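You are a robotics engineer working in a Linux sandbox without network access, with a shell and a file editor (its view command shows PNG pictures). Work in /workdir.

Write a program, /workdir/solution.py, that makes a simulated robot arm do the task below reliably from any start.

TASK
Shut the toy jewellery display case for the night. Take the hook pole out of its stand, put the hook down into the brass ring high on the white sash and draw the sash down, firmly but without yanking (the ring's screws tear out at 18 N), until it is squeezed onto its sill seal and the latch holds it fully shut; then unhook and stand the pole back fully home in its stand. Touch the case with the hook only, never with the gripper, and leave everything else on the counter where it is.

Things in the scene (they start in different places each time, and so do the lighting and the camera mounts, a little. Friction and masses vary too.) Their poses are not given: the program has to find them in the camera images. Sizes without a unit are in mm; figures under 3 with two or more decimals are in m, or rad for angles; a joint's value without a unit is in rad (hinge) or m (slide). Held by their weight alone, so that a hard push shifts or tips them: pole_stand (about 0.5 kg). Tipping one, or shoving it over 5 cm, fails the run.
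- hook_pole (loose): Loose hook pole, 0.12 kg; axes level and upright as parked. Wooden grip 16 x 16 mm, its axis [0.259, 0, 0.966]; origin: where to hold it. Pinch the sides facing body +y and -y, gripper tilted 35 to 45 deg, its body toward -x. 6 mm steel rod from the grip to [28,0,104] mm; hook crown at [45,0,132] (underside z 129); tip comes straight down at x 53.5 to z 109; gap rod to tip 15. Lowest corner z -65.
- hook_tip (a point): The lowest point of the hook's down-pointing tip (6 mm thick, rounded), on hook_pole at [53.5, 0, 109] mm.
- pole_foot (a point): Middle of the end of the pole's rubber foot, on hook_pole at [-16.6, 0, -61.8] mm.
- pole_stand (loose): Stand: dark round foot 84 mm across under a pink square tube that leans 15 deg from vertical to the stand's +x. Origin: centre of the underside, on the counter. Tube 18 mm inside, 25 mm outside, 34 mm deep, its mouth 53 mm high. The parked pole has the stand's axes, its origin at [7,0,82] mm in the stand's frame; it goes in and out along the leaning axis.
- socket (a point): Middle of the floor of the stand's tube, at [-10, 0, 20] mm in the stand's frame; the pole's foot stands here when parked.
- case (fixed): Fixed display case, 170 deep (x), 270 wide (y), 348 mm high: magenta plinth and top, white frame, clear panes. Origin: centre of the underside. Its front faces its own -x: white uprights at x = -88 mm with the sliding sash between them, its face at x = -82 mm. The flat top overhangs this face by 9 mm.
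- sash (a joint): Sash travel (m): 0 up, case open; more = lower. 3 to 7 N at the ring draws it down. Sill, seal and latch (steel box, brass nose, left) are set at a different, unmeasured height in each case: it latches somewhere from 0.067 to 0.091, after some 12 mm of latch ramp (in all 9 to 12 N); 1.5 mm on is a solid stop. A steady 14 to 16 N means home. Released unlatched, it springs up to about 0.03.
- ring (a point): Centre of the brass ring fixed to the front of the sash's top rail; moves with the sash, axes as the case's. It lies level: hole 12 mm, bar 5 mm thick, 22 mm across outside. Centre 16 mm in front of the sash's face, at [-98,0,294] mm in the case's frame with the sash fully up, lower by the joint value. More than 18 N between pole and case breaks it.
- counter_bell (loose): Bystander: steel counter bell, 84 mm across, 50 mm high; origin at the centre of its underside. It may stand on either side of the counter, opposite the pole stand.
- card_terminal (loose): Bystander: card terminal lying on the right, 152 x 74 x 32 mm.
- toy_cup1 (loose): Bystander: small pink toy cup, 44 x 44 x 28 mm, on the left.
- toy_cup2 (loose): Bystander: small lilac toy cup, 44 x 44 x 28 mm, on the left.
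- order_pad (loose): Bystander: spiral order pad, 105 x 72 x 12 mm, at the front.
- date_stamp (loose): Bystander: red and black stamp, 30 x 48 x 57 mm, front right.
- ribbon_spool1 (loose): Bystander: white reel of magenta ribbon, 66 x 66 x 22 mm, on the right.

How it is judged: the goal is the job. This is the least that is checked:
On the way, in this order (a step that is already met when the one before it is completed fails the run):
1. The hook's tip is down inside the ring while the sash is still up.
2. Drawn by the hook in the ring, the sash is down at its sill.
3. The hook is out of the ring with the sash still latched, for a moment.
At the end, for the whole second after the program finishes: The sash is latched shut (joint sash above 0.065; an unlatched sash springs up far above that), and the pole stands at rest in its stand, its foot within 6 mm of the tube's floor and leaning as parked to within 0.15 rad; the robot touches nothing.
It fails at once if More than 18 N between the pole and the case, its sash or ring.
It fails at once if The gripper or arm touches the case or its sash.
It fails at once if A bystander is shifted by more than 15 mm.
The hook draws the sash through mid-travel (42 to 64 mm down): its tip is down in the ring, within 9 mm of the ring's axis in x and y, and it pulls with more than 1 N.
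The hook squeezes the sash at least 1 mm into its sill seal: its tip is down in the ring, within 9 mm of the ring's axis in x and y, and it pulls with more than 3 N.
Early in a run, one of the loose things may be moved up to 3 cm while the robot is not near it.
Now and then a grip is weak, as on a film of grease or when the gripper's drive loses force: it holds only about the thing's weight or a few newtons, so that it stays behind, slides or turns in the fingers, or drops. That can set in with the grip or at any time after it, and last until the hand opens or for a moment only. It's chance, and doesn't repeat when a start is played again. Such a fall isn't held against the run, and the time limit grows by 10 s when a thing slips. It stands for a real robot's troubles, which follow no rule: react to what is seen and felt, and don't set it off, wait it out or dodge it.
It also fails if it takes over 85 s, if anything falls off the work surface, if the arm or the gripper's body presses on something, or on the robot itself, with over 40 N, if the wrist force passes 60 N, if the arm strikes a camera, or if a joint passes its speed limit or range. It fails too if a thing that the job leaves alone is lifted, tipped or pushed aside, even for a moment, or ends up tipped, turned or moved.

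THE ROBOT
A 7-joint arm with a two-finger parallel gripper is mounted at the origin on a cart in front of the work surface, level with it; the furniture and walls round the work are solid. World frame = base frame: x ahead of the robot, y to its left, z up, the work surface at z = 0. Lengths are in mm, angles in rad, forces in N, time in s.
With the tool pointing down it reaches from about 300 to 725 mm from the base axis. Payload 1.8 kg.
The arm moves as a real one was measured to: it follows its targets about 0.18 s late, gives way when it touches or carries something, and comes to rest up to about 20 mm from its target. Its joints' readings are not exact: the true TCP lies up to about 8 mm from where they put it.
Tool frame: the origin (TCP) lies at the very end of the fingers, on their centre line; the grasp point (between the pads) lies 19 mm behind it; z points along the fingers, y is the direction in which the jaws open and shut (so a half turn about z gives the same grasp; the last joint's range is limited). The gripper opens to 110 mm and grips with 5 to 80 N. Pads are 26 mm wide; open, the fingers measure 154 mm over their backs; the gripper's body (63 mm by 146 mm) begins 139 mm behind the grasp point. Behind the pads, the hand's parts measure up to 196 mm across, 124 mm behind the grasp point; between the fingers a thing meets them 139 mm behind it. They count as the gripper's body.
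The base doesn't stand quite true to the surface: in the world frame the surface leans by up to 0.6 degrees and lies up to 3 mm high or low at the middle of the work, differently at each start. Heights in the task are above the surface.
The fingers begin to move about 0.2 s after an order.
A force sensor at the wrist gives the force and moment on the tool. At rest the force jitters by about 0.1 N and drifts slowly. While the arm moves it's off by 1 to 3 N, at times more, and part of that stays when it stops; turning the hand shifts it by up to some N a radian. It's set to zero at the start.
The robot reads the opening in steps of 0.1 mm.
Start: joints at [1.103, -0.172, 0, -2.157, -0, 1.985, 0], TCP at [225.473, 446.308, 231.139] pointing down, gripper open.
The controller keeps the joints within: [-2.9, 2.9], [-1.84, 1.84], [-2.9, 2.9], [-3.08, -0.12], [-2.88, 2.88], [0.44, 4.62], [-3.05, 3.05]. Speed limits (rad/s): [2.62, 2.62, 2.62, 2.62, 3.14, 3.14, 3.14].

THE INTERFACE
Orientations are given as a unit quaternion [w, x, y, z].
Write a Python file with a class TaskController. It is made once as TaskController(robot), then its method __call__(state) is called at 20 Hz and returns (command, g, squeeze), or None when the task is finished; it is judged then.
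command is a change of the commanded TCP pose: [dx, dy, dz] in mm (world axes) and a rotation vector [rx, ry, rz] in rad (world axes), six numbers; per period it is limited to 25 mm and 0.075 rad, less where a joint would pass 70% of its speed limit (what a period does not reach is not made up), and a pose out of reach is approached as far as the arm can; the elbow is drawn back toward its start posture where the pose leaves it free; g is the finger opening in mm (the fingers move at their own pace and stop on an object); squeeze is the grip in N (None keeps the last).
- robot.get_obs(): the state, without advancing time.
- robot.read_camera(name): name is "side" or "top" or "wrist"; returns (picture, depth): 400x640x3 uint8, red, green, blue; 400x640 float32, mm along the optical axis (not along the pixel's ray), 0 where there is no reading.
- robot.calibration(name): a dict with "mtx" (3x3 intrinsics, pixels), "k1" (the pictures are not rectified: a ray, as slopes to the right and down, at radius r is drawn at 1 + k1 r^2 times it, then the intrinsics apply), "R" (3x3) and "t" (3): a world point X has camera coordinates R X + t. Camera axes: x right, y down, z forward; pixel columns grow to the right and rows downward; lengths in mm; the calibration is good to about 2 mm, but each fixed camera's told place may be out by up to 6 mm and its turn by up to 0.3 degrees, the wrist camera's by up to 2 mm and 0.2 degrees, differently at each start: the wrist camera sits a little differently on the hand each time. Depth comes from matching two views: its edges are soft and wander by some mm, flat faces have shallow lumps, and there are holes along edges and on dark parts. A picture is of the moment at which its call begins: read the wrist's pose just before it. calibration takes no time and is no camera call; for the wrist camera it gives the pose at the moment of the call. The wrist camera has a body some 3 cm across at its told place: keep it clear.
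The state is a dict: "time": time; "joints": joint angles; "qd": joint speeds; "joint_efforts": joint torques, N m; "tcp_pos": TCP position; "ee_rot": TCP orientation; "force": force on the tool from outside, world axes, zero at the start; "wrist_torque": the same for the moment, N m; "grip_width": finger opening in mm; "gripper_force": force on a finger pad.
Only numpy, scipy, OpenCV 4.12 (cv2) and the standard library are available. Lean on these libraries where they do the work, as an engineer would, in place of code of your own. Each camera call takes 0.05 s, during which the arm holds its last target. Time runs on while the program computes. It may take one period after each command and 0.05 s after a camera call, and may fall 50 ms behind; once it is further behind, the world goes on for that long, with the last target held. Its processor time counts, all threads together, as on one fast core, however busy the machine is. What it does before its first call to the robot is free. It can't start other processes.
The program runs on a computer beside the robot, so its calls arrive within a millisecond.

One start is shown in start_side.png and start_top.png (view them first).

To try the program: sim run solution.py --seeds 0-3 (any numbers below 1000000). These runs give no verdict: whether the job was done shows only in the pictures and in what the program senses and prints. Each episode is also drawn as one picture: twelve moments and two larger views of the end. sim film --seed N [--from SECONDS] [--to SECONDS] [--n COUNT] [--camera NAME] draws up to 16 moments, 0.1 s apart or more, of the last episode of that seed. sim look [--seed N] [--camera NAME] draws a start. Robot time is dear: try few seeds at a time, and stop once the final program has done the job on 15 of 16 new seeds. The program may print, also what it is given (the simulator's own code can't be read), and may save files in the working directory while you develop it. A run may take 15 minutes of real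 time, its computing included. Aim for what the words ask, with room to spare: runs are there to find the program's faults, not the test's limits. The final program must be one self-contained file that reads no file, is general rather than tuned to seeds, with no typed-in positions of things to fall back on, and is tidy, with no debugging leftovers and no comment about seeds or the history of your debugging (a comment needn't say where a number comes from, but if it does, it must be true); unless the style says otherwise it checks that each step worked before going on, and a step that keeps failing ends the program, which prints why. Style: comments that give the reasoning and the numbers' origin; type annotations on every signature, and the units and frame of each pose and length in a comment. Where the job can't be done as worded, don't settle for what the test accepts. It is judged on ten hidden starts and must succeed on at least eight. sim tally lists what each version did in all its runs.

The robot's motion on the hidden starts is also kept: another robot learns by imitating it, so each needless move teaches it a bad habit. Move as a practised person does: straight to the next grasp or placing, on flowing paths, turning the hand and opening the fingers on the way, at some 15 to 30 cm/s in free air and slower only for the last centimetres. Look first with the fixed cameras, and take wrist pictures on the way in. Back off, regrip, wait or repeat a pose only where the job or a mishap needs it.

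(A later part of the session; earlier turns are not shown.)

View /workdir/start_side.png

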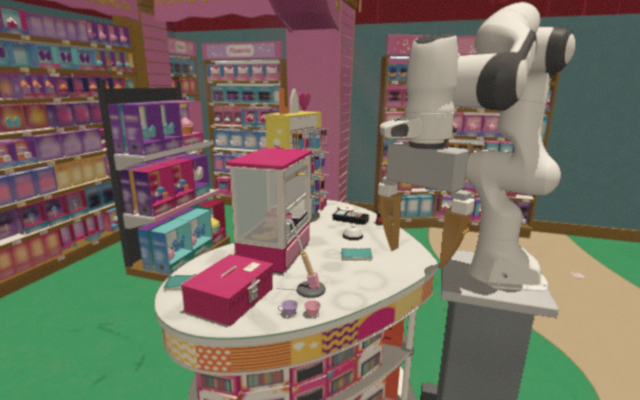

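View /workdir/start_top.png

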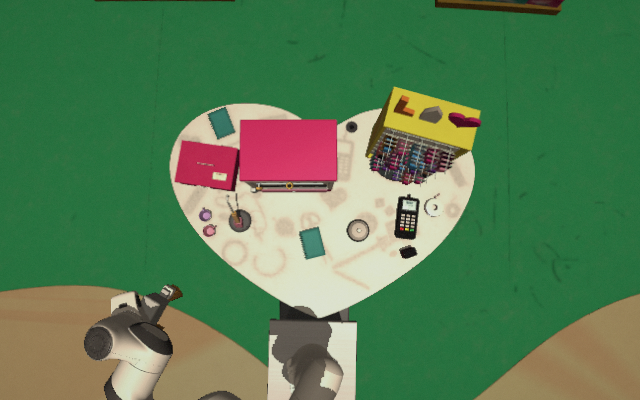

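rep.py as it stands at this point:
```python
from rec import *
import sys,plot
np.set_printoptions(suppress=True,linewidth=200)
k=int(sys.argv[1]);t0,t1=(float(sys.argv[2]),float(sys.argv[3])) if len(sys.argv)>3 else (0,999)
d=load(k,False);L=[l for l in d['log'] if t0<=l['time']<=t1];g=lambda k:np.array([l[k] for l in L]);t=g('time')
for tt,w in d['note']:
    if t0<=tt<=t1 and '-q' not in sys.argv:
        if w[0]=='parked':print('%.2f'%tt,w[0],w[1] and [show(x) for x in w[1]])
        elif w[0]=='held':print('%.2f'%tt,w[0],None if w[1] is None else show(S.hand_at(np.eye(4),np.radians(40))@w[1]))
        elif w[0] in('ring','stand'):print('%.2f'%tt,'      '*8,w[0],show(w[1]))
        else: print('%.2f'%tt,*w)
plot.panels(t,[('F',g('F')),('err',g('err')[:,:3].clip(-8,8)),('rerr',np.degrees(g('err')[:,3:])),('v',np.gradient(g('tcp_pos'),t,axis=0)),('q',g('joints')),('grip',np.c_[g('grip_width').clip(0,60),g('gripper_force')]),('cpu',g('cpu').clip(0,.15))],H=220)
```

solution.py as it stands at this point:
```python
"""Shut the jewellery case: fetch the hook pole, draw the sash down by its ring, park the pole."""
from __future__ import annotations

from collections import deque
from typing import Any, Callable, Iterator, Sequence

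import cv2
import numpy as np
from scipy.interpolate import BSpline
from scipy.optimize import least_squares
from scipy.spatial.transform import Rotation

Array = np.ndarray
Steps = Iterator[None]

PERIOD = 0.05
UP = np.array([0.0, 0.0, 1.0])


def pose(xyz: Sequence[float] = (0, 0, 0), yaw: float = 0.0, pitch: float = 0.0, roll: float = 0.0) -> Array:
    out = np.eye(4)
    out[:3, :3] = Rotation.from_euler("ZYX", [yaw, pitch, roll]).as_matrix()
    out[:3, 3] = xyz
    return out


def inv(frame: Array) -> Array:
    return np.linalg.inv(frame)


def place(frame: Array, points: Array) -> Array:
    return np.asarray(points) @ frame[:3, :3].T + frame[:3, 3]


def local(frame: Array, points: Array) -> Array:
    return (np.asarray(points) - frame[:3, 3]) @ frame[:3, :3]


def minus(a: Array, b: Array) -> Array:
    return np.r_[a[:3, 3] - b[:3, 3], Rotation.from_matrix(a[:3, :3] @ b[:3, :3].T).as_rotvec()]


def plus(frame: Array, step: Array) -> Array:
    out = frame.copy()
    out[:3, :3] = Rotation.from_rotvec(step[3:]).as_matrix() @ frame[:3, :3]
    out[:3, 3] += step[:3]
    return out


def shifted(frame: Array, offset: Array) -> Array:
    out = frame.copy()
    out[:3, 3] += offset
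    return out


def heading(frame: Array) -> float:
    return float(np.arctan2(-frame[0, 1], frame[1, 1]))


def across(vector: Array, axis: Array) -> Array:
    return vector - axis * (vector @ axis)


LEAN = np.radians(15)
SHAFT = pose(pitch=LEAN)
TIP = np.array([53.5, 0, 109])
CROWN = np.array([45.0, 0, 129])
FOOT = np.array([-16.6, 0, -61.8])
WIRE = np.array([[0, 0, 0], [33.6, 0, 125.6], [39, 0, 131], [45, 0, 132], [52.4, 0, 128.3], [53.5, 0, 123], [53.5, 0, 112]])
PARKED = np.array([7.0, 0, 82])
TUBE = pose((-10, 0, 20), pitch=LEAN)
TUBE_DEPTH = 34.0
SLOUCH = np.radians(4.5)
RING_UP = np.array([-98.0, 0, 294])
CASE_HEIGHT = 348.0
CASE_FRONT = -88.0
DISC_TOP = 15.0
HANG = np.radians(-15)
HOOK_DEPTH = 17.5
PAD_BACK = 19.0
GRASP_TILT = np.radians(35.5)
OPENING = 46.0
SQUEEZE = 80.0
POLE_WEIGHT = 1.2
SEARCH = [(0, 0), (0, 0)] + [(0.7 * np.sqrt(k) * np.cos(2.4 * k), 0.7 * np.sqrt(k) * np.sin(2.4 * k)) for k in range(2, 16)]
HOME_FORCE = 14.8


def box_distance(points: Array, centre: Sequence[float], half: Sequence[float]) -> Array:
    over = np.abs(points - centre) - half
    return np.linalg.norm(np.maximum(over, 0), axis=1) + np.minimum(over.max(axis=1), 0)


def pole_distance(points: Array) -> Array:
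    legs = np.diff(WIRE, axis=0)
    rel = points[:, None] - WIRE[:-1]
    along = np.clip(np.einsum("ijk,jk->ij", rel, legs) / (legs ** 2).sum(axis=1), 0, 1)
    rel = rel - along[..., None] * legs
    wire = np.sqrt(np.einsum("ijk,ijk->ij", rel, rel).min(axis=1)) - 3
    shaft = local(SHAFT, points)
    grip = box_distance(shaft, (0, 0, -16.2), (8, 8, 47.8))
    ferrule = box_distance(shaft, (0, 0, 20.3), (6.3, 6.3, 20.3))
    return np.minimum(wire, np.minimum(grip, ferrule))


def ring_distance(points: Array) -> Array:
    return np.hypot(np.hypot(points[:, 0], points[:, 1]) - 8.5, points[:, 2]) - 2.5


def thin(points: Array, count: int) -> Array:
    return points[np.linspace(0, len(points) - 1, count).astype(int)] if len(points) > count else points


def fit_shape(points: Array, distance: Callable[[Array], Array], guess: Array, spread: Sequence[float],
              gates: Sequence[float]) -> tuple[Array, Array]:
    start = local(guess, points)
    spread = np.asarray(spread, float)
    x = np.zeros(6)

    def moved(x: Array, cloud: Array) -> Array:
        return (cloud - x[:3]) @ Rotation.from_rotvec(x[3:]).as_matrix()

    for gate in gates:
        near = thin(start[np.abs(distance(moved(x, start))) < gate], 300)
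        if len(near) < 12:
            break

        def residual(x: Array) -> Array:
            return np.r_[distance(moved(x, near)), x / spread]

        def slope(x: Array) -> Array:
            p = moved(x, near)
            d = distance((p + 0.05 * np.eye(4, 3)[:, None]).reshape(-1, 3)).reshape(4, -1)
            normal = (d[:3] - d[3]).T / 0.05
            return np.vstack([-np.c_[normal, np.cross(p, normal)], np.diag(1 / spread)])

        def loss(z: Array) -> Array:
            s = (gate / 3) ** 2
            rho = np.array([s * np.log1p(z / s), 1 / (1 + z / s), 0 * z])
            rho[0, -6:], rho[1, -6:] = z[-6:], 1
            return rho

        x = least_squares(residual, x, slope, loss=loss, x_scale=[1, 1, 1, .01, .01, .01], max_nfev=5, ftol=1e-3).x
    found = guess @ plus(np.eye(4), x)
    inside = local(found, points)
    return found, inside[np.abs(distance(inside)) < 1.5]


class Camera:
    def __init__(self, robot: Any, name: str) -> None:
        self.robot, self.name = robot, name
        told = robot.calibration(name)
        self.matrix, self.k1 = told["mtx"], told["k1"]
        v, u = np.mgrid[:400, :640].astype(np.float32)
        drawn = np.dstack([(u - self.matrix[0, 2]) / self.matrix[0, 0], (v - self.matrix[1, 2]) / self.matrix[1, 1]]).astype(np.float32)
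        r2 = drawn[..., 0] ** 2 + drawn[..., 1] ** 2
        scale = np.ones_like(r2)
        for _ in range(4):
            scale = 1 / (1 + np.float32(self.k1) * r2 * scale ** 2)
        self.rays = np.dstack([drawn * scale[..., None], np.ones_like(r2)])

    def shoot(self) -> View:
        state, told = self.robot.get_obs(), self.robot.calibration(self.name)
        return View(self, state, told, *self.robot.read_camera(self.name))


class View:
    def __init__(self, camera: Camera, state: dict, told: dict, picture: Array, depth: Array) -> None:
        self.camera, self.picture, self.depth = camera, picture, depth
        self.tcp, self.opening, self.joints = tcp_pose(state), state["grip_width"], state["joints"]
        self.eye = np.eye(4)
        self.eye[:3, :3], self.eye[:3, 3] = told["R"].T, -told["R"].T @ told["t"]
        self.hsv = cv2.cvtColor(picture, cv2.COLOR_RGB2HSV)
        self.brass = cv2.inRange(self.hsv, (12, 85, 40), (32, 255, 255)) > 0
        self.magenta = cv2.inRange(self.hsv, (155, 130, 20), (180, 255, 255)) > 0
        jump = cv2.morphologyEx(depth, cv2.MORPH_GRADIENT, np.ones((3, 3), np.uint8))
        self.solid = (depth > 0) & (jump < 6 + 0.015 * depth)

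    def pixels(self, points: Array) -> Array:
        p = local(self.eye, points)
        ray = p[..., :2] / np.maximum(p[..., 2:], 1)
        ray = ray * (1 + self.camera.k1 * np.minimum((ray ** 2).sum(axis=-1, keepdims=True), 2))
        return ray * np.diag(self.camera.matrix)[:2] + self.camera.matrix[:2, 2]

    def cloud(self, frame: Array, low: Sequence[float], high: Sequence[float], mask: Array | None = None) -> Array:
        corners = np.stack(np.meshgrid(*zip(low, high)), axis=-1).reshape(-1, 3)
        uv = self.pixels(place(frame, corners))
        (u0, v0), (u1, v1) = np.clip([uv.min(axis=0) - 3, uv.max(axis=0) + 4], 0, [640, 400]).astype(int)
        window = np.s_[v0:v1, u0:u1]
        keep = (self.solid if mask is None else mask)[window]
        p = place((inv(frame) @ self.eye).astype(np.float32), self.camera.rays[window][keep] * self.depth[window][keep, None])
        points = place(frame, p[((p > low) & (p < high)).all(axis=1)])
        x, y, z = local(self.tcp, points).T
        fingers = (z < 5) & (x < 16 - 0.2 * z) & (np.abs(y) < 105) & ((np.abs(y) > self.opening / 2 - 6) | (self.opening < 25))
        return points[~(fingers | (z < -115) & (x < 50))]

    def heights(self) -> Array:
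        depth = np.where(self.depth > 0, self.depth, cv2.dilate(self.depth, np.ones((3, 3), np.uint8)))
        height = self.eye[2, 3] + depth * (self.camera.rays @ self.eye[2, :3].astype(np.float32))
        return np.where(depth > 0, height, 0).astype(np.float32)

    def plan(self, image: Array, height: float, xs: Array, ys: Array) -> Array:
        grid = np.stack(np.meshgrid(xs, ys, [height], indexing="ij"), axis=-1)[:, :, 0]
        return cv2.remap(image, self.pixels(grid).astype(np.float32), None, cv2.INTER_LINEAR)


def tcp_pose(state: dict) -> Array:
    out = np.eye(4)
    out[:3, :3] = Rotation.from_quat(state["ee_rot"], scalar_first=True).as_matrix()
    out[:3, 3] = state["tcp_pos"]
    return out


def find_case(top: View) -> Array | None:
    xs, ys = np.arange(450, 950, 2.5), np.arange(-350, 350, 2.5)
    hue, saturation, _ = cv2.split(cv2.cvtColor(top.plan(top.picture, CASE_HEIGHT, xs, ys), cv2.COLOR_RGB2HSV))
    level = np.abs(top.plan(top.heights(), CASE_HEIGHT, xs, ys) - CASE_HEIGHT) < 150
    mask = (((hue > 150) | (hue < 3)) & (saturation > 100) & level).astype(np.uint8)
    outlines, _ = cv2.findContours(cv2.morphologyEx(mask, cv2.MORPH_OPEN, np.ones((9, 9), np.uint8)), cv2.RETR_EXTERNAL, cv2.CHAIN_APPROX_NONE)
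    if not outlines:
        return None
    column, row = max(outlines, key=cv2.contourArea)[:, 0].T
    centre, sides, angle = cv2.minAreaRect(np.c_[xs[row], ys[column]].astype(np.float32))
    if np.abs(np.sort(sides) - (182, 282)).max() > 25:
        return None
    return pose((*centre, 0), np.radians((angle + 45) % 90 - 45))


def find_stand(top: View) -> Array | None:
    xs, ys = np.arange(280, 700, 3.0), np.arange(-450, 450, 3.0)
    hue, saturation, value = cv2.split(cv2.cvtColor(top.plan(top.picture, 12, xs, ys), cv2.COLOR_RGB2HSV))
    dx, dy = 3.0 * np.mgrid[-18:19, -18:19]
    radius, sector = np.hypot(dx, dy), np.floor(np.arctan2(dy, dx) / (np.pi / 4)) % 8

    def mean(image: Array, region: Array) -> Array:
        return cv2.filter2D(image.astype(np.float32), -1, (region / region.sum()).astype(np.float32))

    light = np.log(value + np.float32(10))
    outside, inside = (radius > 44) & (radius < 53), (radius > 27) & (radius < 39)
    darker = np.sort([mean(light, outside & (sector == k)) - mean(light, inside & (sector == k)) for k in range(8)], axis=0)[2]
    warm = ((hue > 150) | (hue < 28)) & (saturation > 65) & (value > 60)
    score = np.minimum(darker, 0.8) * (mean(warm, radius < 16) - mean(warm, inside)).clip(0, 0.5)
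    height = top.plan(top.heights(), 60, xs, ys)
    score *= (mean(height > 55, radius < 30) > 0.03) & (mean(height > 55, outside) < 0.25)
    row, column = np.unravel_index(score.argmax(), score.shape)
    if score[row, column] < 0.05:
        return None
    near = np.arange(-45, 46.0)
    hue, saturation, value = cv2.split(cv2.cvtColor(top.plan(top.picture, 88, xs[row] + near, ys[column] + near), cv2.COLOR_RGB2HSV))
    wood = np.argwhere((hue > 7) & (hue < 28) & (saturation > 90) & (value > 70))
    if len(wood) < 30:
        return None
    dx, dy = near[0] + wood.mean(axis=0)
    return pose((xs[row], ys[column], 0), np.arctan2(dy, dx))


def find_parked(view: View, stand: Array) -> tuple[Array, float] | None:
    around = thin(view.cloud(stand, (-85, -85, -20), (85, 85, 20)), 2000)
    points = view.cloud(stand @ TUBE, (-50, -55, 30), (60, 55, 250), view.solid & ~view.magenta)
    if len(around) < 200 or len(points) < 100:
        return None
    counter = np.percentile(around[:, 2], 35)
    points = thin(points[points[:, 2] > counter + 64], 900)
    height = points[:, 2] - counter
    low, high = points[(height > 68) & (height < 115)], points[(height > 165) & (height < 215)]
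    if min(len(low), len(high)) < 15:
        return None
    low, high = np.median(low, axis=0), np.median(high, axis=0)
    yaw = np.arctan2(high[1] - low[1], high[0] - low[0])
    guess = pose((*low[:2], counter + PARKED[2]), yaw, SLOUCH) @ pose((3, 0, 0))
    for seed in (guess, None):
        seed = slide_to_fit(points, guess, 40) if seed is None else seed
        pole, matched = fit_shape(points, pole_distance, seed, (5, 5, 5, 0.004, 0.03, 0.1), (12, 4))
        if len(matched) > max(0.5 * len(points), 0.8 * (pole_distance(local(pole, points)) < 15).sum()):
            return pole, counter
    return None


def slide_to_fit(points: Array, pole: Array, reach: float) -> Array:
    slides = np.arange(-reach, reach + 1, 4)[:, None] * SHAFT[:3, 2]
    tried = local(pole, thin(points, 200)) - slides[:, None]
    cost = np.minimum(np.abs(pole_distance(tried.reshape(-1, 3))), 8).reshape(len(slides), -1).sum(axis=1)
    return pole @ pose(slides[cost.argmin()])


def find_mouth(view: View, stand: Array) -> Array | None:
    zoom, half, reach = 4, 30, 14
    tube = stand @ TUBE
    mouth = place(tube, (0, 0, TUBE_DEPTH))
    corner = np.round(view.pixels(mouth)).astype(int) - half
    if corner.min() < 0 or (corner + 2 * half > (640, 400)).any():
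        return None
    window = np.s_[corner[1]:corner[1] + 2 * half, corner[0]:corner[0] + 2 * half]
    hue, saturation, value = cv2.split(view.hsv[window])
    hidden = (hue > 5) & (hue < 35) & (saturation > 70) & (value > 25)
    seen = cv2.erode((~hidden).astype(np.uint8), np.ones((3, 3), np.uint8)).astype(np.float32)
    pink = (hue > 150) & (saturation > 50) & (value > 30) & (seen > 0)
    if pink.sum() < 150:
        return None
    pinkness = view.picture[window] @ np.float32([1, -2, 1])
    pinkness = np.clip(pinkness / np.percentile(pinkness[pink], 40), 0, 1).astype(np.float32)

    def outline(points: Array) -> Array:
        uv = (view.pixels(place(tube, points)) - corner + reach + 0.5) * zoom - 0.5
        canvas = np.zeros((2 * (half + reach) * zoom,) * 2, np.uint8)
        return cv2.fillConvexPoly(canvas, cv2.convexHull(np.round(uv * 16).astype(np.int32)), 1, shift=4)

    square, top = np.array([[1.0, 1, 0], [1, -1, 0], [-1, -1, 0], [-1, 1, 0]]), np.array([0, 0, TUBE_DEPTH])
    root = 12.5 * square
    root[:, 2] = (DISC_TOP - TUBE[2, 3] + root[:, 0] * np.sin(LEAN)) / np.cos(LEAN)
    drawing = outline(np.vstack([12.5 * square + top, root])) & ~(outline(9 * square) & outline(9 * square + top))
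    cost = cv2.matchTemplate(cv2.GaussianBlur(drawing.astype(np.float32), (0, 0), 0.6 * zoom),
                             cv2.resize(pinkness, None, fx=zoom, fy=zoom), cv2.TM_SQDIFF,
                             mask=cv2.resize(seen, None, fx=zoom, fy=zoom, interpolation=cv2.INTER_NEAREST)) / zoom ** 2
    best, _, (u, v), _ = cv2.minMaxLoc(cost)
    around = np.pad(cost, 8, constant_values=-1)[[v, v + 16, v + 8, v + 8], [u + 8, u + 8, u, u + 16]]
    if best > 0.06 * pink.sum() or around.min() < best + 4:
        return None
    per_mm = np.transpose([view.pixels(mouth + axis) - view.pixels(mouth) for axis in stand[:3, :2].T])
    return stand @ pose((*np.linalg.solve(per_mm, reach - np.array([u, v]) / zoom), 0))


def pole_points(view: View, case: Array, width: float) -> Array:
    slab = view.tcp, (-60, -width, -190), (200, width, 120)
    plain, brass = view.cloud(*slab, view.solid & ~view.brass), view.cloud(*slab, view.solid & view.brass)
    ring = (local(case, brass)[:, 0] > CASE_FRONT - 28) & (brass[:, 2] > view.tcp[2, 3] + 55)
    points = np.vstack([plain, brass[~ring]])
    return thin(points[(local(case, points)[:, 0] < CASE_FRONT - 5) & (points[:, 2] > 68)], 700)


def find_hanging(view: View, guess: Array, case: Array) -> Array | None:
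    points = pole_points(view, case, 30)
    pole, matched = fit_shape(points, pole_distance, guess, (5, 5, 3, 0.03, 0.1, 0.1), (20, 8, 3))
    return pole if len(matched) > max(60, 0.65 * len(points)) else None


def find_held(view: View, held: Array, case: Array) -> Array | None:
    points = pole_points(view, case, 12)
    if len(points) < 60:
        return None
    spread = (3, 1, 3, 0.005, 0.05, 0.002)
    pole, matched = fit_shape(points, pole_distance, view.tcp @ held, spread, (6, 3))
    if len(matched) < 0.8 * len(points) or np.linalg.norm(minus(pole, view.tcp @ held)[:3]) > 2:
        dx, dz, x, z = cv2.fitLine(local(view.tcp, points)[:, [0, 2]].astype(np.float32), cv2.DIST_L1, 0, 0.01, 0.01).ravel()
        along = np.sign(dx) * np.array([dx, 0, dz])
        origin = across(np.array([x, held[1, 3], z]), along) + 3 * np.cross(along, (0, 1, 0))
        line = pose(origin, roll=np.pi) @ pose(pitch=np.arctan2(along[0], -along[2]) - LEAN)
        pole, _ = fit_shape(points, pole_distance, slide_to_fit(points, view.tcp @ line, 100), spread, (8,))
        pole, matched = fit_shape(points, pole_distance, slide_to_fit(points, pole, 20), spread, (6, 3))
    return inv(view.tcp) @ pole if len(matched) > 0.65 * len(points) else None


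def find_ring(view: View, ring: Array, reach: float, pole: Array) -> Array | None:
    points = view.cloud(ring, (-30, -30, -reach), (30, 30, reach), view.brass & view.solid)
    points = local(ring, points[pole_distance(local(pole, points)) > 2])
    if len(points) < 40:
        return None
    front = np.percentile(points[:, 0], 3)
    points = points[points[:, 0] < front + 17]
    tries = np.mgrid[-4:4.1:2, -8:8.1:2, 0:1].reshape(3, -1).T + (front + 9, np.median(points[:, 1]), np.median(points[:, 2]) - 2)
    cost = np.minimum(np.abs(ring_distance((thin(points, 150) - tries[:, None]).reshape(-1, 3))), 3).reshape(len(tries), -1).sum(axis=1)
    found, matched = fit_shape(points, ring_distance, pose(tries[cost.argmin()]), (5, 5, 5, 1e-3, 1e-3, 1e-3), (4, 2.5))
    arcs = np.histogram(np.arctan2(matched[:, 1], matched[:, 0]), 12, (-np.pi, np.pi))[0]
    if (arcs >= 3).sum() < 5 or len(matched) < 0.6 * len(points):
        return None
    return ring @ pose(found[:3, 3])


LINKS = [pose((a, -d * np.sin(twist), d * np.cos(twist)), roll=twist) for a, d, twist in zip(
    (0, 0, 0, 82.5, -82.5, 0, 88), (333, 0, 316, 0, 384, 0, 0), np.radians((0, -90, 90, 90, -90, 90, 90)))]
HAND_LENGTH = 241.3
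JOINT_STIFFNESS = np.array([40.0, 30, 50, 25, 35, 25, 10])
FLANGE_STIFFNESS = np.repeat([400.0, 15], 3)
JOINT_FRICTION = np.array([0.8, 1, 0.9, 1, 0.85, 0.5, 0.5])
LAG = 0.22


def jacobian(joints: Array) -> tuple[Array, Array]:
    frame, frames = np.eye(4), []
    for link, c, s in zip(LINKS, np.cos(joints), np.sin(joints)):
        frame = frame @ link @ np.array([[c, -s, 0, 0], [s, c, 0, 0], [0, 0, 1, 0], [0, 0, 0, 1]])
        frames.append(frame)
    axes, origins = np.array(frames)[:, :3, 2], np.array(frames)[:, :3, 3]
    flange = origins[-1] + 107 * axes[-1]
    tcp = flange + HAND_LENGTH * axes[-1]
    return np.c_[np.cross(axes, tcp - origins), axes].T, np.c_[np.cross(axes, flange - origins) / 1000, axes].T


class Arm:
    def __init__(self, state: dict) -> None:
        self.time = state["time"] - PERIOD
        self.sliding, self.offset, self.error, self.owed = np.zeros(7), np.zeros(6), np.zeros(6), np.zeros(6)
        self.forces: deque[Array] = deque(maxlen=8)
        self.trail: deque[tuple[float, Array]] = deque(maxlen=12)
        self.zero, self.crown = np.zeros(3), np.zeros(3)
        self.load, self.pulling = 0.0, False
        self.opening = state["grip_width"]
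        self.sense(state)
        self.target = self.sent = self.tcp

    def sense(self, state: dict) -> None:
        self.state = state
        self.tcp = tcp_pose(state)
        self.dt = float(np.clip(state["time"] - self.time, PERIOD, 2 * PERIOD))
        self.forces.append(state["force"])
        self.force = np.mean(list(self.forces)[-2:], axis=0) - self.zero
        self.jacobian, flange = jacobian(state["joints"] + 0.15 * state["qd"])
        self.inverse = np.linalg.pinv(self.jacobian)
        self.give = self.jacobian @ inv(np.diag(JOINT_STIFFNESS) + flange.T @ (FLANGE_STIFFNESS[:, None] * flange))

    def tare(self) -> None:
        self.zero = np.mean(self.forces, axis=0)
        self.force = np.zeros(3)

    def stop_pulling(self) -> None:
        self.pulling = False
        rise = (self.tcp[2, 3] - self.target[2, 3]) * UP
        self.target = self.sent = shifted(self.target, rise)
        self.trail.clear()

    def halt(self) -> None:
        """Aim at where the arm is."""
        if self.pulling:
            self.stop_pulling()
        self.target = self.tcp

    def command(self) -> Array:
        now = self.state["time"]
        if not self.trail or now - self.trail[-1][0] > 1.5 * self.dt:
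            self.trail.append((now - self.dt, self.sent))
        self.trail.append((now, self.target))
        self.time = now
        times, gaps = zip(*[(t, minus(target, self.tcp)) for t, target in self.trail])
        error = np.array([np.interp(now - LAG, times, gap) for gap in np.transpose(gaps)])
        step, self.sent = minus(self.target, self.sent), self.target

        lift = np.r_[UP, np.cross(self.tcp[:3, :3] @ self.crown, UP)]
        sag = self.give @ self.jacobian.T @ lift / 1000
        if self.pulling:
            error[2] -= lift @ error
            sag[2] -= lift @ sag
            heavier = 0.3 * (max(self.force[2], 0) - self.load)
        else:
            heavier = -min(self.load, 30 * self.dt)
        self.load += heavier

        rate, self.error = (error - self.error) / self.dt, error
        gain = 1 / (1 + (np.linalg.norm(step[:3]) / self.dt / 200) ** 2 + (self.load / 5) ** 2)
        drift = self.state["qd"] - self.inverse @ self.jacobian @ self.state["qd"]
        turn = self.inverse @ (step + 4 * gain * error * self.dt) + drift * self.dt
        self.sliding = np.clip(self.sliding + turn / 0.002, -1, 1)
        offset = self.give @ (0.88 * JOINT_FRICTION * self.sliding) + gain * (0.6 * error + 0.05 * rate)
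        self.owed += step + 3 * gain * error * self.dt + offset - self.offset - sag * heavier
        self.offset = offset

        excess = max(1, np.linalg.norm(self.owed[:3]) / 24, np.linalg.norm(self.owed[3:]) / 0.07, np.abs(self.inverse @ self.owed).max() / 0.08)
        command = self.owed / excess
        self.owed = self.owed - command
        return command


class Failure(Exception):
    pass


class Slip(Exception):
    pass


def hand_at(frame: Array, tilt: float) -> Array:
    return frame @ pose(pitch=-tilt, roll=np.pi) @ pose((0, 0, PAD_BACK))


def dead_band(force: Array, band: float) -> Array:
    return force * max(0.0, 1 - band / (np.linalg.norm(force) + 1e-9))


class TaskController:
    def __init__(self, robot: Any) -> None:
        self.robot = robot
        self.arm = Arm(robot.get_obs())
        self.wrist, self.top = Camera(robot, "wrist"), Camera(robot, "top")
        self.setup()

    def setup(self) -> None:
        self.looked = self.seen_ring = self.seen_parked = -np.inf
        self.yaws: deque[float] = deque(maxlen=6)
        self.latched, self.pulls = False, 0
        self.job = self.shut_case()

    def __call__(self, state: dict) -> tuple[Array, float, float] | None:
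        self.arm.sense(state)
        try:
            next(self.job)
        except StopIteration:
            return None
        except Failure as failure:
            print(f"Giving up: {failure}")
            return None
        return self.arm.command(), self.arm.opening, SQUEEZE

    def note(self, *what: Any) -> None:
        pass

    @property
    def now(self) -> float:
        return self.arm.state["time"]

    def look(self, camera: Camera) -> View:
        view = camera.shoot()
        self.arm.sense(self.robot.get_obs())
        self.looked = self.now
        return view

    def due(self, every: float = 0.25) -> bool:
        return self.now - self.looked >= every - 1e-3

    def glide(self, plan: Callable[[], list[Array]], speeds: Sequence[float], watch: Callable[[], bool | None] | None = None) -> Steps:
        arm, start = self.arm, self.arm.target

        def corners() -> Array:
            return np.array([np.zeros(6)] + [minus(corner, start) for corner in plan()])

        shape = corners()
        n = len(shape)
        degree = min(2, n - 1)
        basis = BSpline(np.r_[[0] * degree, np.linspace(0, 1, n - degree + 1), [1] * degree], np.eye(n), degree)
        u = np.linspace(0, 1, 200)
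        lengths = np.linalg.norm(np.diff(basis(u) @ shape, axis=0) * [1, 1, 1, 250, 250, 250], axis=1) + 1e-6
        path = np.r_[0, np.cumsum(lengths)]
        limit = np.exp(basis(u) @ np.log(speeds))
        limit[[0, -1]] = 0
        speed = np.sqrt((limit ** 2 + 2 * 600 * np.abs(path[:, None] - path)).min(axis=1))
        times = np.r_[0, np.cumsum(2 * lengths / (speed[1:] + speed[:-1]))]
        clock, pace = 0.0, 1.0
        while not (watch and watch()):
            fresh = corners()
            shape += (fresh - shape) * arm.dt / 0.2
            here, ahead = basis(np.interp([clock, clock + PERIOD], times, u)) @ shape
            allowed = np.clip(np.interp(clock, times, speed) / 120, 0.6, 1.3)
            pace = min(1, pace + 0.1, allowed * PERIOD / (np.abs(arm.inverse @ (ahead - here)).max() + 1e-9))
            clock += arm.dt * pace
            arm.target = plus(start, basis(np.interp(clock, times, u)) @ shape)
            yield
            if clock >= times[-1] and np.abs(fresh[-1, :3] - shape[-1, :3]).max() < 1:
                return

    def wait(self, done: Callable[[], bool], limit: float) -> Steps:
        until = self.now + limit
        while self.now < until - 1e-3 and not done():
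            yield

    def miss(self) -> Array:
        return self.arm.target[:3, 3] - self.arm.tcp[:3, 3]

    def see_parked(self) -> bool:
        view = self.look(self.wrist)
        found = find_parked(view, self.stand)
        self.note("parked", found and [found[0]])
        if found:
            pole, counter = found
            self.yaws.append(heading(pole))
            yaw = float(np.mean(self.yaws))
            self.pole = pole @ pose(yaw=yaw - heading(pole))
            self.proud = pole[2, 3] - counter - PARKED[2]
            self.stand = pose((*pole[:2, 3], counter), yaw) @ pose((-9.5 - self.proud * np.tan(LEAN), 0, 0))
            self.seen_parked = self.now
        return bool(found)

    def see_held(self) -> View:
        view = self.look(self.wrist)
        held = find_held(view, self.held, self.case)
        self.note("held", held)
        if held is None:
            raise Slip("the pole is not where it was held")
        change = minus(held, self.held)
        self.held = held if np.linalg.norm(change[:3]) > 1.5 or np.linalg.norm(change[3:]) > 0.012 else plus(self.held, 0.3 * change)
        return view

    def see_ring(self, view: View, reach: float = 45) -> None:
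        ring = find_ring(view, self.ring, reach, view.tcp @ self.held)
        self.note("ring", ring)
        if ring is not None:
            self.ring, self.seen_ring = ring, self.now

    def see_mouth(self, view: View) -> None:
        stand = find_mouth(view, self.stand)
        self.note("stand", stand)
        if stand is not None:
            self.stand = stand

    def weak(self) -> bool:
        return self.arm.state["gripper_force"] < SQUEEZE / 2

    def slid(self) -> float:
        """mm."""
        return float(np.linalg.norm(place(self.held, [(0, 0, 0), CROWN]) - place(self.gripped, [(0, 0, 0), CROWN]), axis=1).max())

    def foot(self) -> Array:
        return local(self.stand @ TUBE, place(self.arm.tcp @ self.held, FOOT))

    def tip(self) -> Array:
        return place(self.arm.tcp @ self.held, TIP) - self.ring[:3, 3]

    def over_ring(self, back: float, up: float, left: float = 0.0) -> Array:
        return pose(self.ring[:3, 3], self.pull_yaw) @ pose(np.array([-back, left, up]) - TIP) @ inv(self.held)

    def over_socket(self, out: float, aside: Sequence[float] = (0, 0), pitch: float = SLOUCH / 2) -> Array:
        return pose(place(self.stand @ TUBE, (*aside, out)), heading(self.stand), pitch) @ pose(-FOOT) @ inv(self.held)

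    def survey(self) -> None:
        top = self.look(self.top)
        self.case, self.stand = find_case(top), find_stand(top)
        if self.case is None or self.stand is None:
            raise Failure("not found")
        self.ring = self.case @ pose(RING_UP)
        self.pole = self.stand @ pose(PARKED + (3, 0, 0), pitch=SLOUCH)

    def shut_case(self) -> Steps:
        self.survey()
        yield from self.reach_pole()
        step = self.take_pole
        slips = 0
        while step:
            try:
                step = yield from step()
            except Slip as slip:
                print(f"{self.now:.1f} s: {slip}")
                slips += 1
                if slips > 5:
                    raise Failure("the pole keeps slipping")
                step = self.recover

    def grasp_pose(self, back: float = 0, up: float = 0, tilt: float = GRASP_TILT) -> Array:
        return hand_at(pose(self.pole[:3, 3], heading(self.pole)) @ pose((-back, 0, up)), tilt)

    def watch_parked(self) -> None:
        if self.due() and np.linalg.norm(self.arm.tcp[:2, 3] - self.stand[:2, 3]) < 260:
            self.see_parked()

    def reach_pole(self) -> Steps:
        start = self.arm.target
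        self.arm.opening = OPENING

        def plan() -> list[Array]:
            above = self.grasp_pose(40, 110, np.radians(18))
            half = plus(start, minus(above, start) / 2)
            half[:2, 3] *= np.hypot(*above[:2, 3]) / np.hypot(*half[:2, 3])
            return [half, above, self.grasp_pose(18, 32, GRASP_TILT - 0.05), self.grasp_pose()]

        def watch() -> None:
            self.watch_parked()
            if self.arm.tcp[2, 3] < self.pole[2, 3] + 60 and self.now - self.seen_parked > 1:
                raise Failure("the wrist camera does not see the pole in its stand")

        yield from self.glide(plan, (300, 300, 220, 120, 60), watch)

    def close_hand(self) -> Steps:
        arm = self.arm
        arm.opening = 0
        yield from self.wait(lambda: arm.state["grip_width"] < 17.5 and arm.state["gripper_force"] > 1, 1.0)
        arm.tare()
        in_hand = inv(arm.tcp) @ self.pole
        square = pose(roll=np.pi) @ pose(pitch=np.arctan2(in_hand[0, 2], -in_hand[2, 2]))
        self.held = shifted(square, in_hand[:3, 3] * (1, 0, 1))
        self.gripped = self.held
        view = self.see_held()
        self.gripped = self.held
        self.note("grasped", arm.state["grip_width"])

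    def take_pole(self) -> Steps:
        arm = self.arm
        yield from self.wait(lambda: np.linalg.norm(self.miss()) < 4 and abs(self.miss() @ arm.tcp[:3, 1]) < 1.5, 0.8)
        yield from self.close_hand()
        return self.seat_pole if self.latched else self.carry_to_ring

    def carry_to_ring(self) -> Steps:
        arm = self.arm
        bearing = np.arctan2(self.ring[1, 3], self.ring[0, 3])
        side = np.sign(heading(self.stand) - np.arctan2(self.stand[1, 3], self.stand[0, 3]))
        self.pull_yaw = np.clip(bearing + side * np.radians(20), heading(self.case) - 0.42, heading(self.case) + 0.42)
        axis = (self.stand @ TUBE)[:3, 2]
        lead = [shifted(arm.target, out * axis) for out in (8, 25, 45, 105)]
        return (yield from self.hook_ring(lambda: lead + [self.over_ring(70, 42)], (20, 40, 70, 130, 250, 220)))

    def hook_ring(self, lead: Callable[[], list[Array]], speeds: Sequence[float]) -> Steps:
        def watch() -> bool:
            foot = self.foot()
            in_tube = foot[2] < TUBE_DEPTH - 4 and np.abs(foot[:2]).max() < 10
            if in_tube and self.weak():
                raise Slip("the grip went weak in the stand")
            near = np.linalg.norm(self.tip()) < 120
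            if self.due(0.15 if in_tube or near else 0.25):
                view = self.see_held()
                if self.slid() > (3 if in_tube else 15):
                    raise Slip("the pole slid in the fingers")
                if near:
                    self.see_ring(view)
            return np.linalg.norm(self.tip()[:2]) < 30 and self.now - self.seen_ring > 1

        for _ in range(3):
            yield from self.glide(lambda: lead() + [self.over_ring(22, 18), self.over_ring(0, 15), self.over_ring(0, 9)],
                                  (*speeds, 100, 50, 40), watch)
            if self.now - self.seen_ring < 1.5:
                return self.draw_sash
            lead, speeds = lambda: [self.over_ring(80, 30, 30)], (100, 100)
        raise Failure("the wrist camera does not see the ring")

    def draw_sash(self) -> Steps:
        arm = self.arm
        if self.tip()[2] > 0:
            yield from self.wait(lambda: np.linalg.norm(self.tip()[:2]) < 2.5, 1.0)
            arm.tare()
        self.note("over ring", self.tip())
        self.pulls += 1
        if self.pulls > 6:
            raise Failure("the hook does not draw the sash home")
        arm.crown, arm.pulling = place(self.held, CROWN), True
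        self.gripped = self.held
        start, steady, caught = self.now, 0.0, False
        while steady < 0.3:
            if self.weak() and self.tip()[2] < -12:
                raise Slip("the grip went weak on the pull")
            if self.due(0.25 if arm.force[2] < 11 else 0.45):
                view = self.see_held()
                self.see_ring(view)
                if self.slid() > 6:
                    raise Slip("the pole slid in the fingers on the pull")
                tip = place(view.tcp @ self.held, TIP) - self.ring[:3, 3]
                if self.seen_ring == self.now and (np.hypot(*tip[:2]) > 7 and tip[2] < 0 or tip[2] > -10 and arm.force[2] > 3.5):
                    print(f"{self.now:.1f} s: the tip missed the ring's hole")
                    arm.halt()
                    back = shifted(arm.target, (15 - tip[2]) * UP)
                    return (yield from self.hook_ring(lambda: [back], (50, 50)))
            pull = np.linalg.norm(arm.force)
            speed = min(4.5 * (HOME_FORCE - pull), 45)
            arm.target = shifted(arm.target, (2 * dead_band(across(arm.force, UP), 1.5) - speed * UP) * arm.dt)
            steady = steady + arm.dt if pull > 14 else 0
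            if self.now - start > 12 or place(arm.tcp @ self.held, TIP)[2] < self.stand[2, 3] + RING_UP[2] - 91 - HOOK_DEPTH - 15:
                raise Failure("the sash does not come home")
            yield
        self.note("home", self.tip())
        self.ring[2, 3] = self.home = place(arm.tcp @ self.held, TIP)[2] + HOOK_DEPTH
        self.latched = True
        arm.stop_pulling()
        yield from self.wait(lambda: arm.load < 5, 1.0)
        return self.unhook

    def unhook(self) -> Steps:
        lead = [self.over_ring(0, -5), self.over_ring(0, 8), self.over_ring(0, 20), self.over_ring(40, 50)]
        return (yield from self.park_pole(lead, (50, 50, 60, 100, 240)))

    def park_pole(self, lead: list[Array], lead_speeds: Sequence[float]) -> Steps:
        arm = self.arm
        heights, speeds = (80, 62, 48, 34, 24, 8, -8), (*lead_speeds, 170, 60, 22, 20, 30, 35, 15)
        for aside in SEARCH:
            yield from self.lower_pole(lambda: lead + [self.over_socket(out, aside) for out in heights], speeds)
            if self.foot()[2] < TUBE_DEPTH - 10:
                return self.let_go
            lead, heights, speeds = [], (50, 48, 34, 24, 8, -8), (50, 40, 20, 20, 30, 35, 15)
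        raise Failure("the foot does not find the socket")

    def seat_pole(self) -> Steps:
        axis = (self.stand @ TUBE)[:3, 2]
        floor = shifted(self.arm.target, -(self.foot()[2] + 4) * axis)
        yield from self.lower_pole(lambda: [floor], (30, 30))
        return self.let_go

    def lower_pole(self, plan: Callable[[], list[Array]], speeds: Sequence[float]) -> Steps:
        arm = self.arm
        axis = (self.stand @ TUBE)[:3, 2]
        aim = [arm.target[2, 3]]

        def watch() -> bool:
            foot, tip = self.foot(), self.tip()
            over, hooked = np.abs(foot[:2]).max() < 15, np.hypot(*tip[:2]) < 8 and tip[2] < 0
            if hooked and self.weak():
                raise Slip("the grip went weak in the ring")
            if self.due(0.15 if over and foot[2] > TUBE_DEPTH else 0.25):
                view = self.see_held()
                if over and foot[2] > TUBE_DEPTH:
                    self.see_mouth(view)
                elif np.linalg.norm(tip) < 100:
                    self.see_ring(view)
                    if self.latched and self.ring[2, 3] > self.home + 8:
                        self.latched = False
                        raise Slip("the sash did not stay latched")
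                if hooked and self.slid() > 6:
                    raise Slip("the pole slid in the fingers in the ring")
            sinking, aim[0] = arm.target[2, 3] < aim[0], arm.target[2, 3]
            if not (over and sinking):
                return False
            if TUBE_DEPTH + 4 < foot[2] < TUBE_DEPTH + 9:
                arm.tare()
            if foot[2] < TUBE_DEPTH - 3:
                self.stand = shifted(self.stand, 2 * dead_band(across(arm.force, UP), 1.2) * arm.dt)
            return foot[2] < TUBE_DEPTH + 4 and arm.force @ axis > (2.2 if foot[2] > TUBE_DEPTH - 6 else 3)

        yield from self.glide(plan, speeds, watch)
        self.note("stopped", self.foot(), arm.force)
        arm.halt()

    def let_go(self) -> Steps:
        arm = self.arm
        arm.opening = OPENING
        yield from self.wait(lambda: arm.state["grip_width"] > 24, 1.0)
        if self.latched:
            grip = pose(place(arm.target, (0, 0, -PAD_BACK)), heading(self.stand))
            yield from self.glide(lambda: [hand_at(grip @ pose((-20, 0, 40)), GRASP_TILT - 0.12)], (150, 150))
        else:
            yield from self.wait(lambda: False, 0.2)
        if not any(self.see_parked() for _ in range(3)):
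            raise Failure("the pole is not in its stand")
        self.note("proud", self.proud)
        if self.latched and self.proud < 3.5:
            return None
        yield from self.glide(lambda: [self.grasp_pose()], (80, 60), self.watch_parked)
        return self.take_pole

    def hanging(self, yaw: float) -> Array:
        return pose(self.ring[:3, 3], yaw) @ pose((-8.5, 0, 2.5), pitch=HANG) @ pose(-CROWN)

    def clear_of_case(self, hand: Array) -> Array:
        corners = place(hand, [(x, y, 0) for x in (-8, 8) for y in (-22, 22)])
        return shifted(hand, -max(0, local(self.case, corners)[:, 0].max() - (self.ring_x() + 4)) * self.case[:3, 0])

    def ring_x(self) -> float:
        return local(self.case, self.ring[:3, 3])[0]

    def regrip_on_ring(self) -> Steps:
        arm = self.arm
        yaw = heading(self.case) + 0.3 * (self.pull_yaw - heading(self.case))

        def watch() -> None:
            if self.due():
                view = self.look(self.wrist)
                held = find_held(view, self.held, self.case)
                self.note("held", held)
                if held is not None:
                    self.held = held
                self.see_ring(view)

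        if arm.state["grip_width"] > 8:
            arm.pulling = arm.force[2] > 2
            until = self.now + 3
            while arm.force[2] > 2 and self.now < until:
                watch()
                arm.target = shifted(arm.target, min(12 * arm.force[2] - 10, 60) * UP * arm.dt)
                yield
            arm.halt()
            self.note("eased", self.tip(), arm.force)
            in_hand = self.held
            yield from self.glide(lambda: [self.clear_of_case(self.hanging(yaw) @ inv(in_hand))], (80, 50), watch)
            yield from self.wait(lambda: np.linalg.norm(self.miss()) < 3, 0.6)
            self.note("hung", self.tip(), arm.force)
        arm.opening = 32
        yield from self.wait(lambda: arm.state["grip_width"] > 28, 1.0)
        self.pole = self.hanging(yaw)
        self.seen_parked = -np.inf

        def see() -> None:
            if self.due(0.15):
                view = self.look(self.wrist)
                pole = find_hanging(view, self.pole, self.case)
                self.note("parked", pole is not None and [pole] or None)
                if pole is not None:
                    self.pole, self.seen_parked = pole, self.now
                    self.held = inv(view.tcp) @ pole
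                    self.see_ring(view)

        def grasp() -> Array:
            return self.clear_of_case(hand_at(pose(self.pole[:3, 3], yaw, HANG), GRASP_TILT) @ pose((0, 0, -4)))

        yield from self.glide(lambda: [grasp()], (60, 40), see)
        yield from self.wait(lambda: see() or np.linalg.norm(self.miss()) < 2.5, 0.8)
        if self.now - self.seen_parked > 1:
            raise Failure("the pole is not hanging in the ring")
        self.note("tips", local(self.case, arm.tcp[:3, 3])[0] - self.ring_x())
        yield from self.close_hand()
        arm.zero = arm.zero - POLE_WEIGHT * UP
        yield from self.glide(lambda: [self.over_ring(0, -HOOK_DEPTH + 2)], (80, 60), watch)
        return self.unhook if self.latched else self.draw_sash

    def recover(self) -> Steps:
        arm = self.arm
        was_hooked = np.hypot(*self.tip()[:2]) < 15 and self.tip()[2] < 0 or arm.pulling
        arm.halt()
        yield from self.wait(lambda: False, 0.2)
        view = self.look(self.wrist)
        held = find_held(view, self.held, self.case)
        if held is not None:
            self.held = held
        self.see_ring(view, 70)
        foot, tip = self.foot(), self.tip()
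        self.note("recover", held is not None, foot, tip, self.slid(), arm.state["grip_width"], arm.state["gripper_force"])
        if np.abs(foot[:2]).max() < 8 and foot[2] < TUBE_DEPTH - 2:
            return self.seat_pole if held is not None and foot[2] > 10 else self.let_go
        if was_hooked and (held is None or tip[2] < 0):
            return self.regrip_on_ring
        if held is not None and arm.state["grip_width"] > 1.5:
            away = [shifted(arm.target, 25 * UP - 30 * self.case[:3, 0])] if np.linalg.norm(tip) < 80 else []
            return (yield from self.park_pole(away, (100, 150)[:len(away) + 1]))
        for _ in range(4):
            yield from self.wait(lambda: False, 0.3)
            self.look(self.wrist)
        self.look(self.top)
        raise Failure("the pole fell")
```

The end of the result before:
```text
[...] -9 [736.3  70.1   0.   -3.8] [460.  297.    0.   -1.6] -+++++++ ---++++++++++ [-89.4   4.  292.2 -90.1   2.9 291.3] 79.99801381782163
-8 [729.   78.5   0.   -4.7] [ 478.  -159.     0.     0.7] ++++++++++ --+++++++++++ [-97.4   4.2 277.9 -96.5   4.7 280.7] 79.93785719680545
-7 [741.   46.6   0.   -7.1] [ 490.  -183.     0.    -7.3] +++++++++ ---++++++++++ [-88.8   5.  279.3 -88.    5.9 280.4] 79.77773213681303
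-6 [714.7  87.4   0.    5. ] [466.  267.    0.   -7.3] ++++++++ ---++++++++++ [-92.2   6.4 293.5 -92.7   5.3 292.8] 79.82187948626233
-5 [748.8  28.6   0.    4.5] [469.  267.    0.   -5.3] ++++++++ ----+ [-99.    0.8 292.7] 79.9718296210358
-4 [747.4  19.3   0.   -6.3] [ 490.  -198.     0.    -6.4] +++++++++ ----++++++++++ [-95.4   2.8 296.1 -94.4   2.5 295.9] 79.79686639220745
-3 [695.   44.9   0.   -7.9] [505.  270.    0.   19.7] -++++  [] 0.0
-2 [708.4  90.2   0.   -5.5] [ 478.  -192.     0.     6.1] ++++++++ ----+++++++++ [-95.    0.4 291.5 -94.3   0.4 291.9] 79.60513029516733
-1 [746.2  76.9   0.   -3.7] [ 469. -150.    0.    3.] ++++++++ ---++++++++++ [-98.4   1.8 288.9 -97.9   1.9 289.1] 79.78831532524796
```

```bash
cd /workdir; python3 - <<'E'
s=open('solution.py').read()
s=s.replace("            self.ring, self.seen_ring = ring, self.now\n","            self.ring, self.seen_ring = ring, self.now\n            self.case = ring @ pose((-RING_UP[0], 0, self.stand[2, 3] - ring[2, 3]))\n")
s=s.replace("(self.ring_x() + 4)","(CASE_FRONT - 6)").replace("""    def ring_x(self) -> float:
        return local(self.case, self.ring[:3, 3])[0]

""","").replace("- self.ring_x())","+ 98)")
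open('solution.py','w').write(s)
E
cat > inj.sh <<'E'
#!/bin/bash
# inj.sh seeds 'condition' duration 'override (g,squeeze)' [hide]
cd /workdir; cat > inj_$$.py <<EOF

_B0 = TaskController
class TaskController(_B0):
    t0 = None; over = False
    def weak(s): return False if '$5' == 'hide' else _B0.weak(s)
    def __call__(s, st):
        o = _B0.__call__(s, st)
        if o is None or s.over or not hasattr(s, 'held'): return o
        if s.t0 is None and ($2): s.t0 = s.now; print('INJECT %.2f' % s.now)
        if s.t0 is not None:
            if o[1] > 0 or s.now > s.t0 + $3: s.over = True
            else: return (o[0], *($4))
        return o
EOF
cat solution.py inj_$$.py devtail.py > dev_$$.py; sim run dev_$$.py --seeds $1 | grep -v "printed"; rm inj_$$.py dev_$$.py
E
chmod +x inj.sh; ./inj.sh 9-9 "s.arm.pulling and s.ring[2,3]<255" 99 "0,5"; python3 rep.py -1 8 30
```

View /workdir/v.png

```text
seed 9: stopped at 9.15 s: the program stopped with an error, or used up its computing time (9.15 s, 0.3 s of it while the program computed)
  peaks (forces smoothed over 0.04 s; joint_speed as a share of its limit): {'wrist_N': 4.26, 'joint_speed': 0.38}
    Traceback (most recent call last):
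      File "/workdir/dev_2480.py", line 939, in __call__
        t0 = _tm.process_time(); out = _Base.__call__(s, st); a = s.arm
                                       ~~~~~~~~~~~~~~^^^^^^^
      File "/workdir/dev_2480.py", line 912, in __call__
        o = _B0.__call__(s, st)
      File "/workdir/dev_2480.py", line 494, in __call__
        next(self.job)
        ~~~~^^^^^^^^^^
      File "/workdir/dev_2480.py", line 627, in shut_case
        step = yield from step()
               ^^^^^^^^^^^^^^^^^
      File "/workdir/dev_2480.py", line 893, in recover
        self.note("recover", held is not None, foot, tip, self.slid(), arm.state["grip_width"], arm.state["gripper_force"])
        ~~~~~~~~~^^^^^^^^^^^^^^^^^^^^^^^^^^^^^^^^^^^^^^^^^^^^^^^^^^^^^^^^^^^^^^^^^^^^^^^^^^^^^^^^^^^^^^^^^^^^^^^^^^^^^^^^^^
      File "/workdir/dev_2480.py", line 937, in note
        if w[0] not in ('held', 'ring', 'parked', 'stand'): print('%.2f' % s.now, *[np.round(x, 2) if not isinstance(x, str) else x for x in w])
                                                                                    ~~~~~~~~^^^^^^
    numpy._core._exceptions._UFuncOutputCastingError: Cannot cast ufunc 'multiply' output from dtype('float64') to dtype('bool') with casting rule 'same_kind'
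    /workdir/data/r_1799219056245_2488.pkl
    3.70 grasped 13.35
    6.55 over ring [0.29 1.97 7.8 ]
    INJECT 8.85
    8.9 s: the grip went weak on the pull
seed 9 drawn, picture: /workdir/pics/film_21_9.png
1 run
8.25 held [-1.5 -0.4  1.8 -0.  -0.2 -0.1]
8.25                                                  ring [648.7  21.5 267.9   4.2   0.    0. ]
8.55 held [-1.6 -0.6  2.  -0.  -0.1 -0.1]
8.55                                                  ring [648.6  21.4 255.8   4.2   0.    0. ]
8.85 held [-1.6 -0.6  2.   0.  -0.1 -0.2]
8.85                                                  ring [648.8  21.2 244.7   4.2   0.    0. ]
9.15                                                  ring [648.8  21.2 237.6   4.2   0.    0. ]
9.15 recover True [ 155.76686342 -200.53104649   66.35227961] [  0.99576419  -0.28469304 -17.26878216] 2.091132856098777 15.6 4.740907251834869
```

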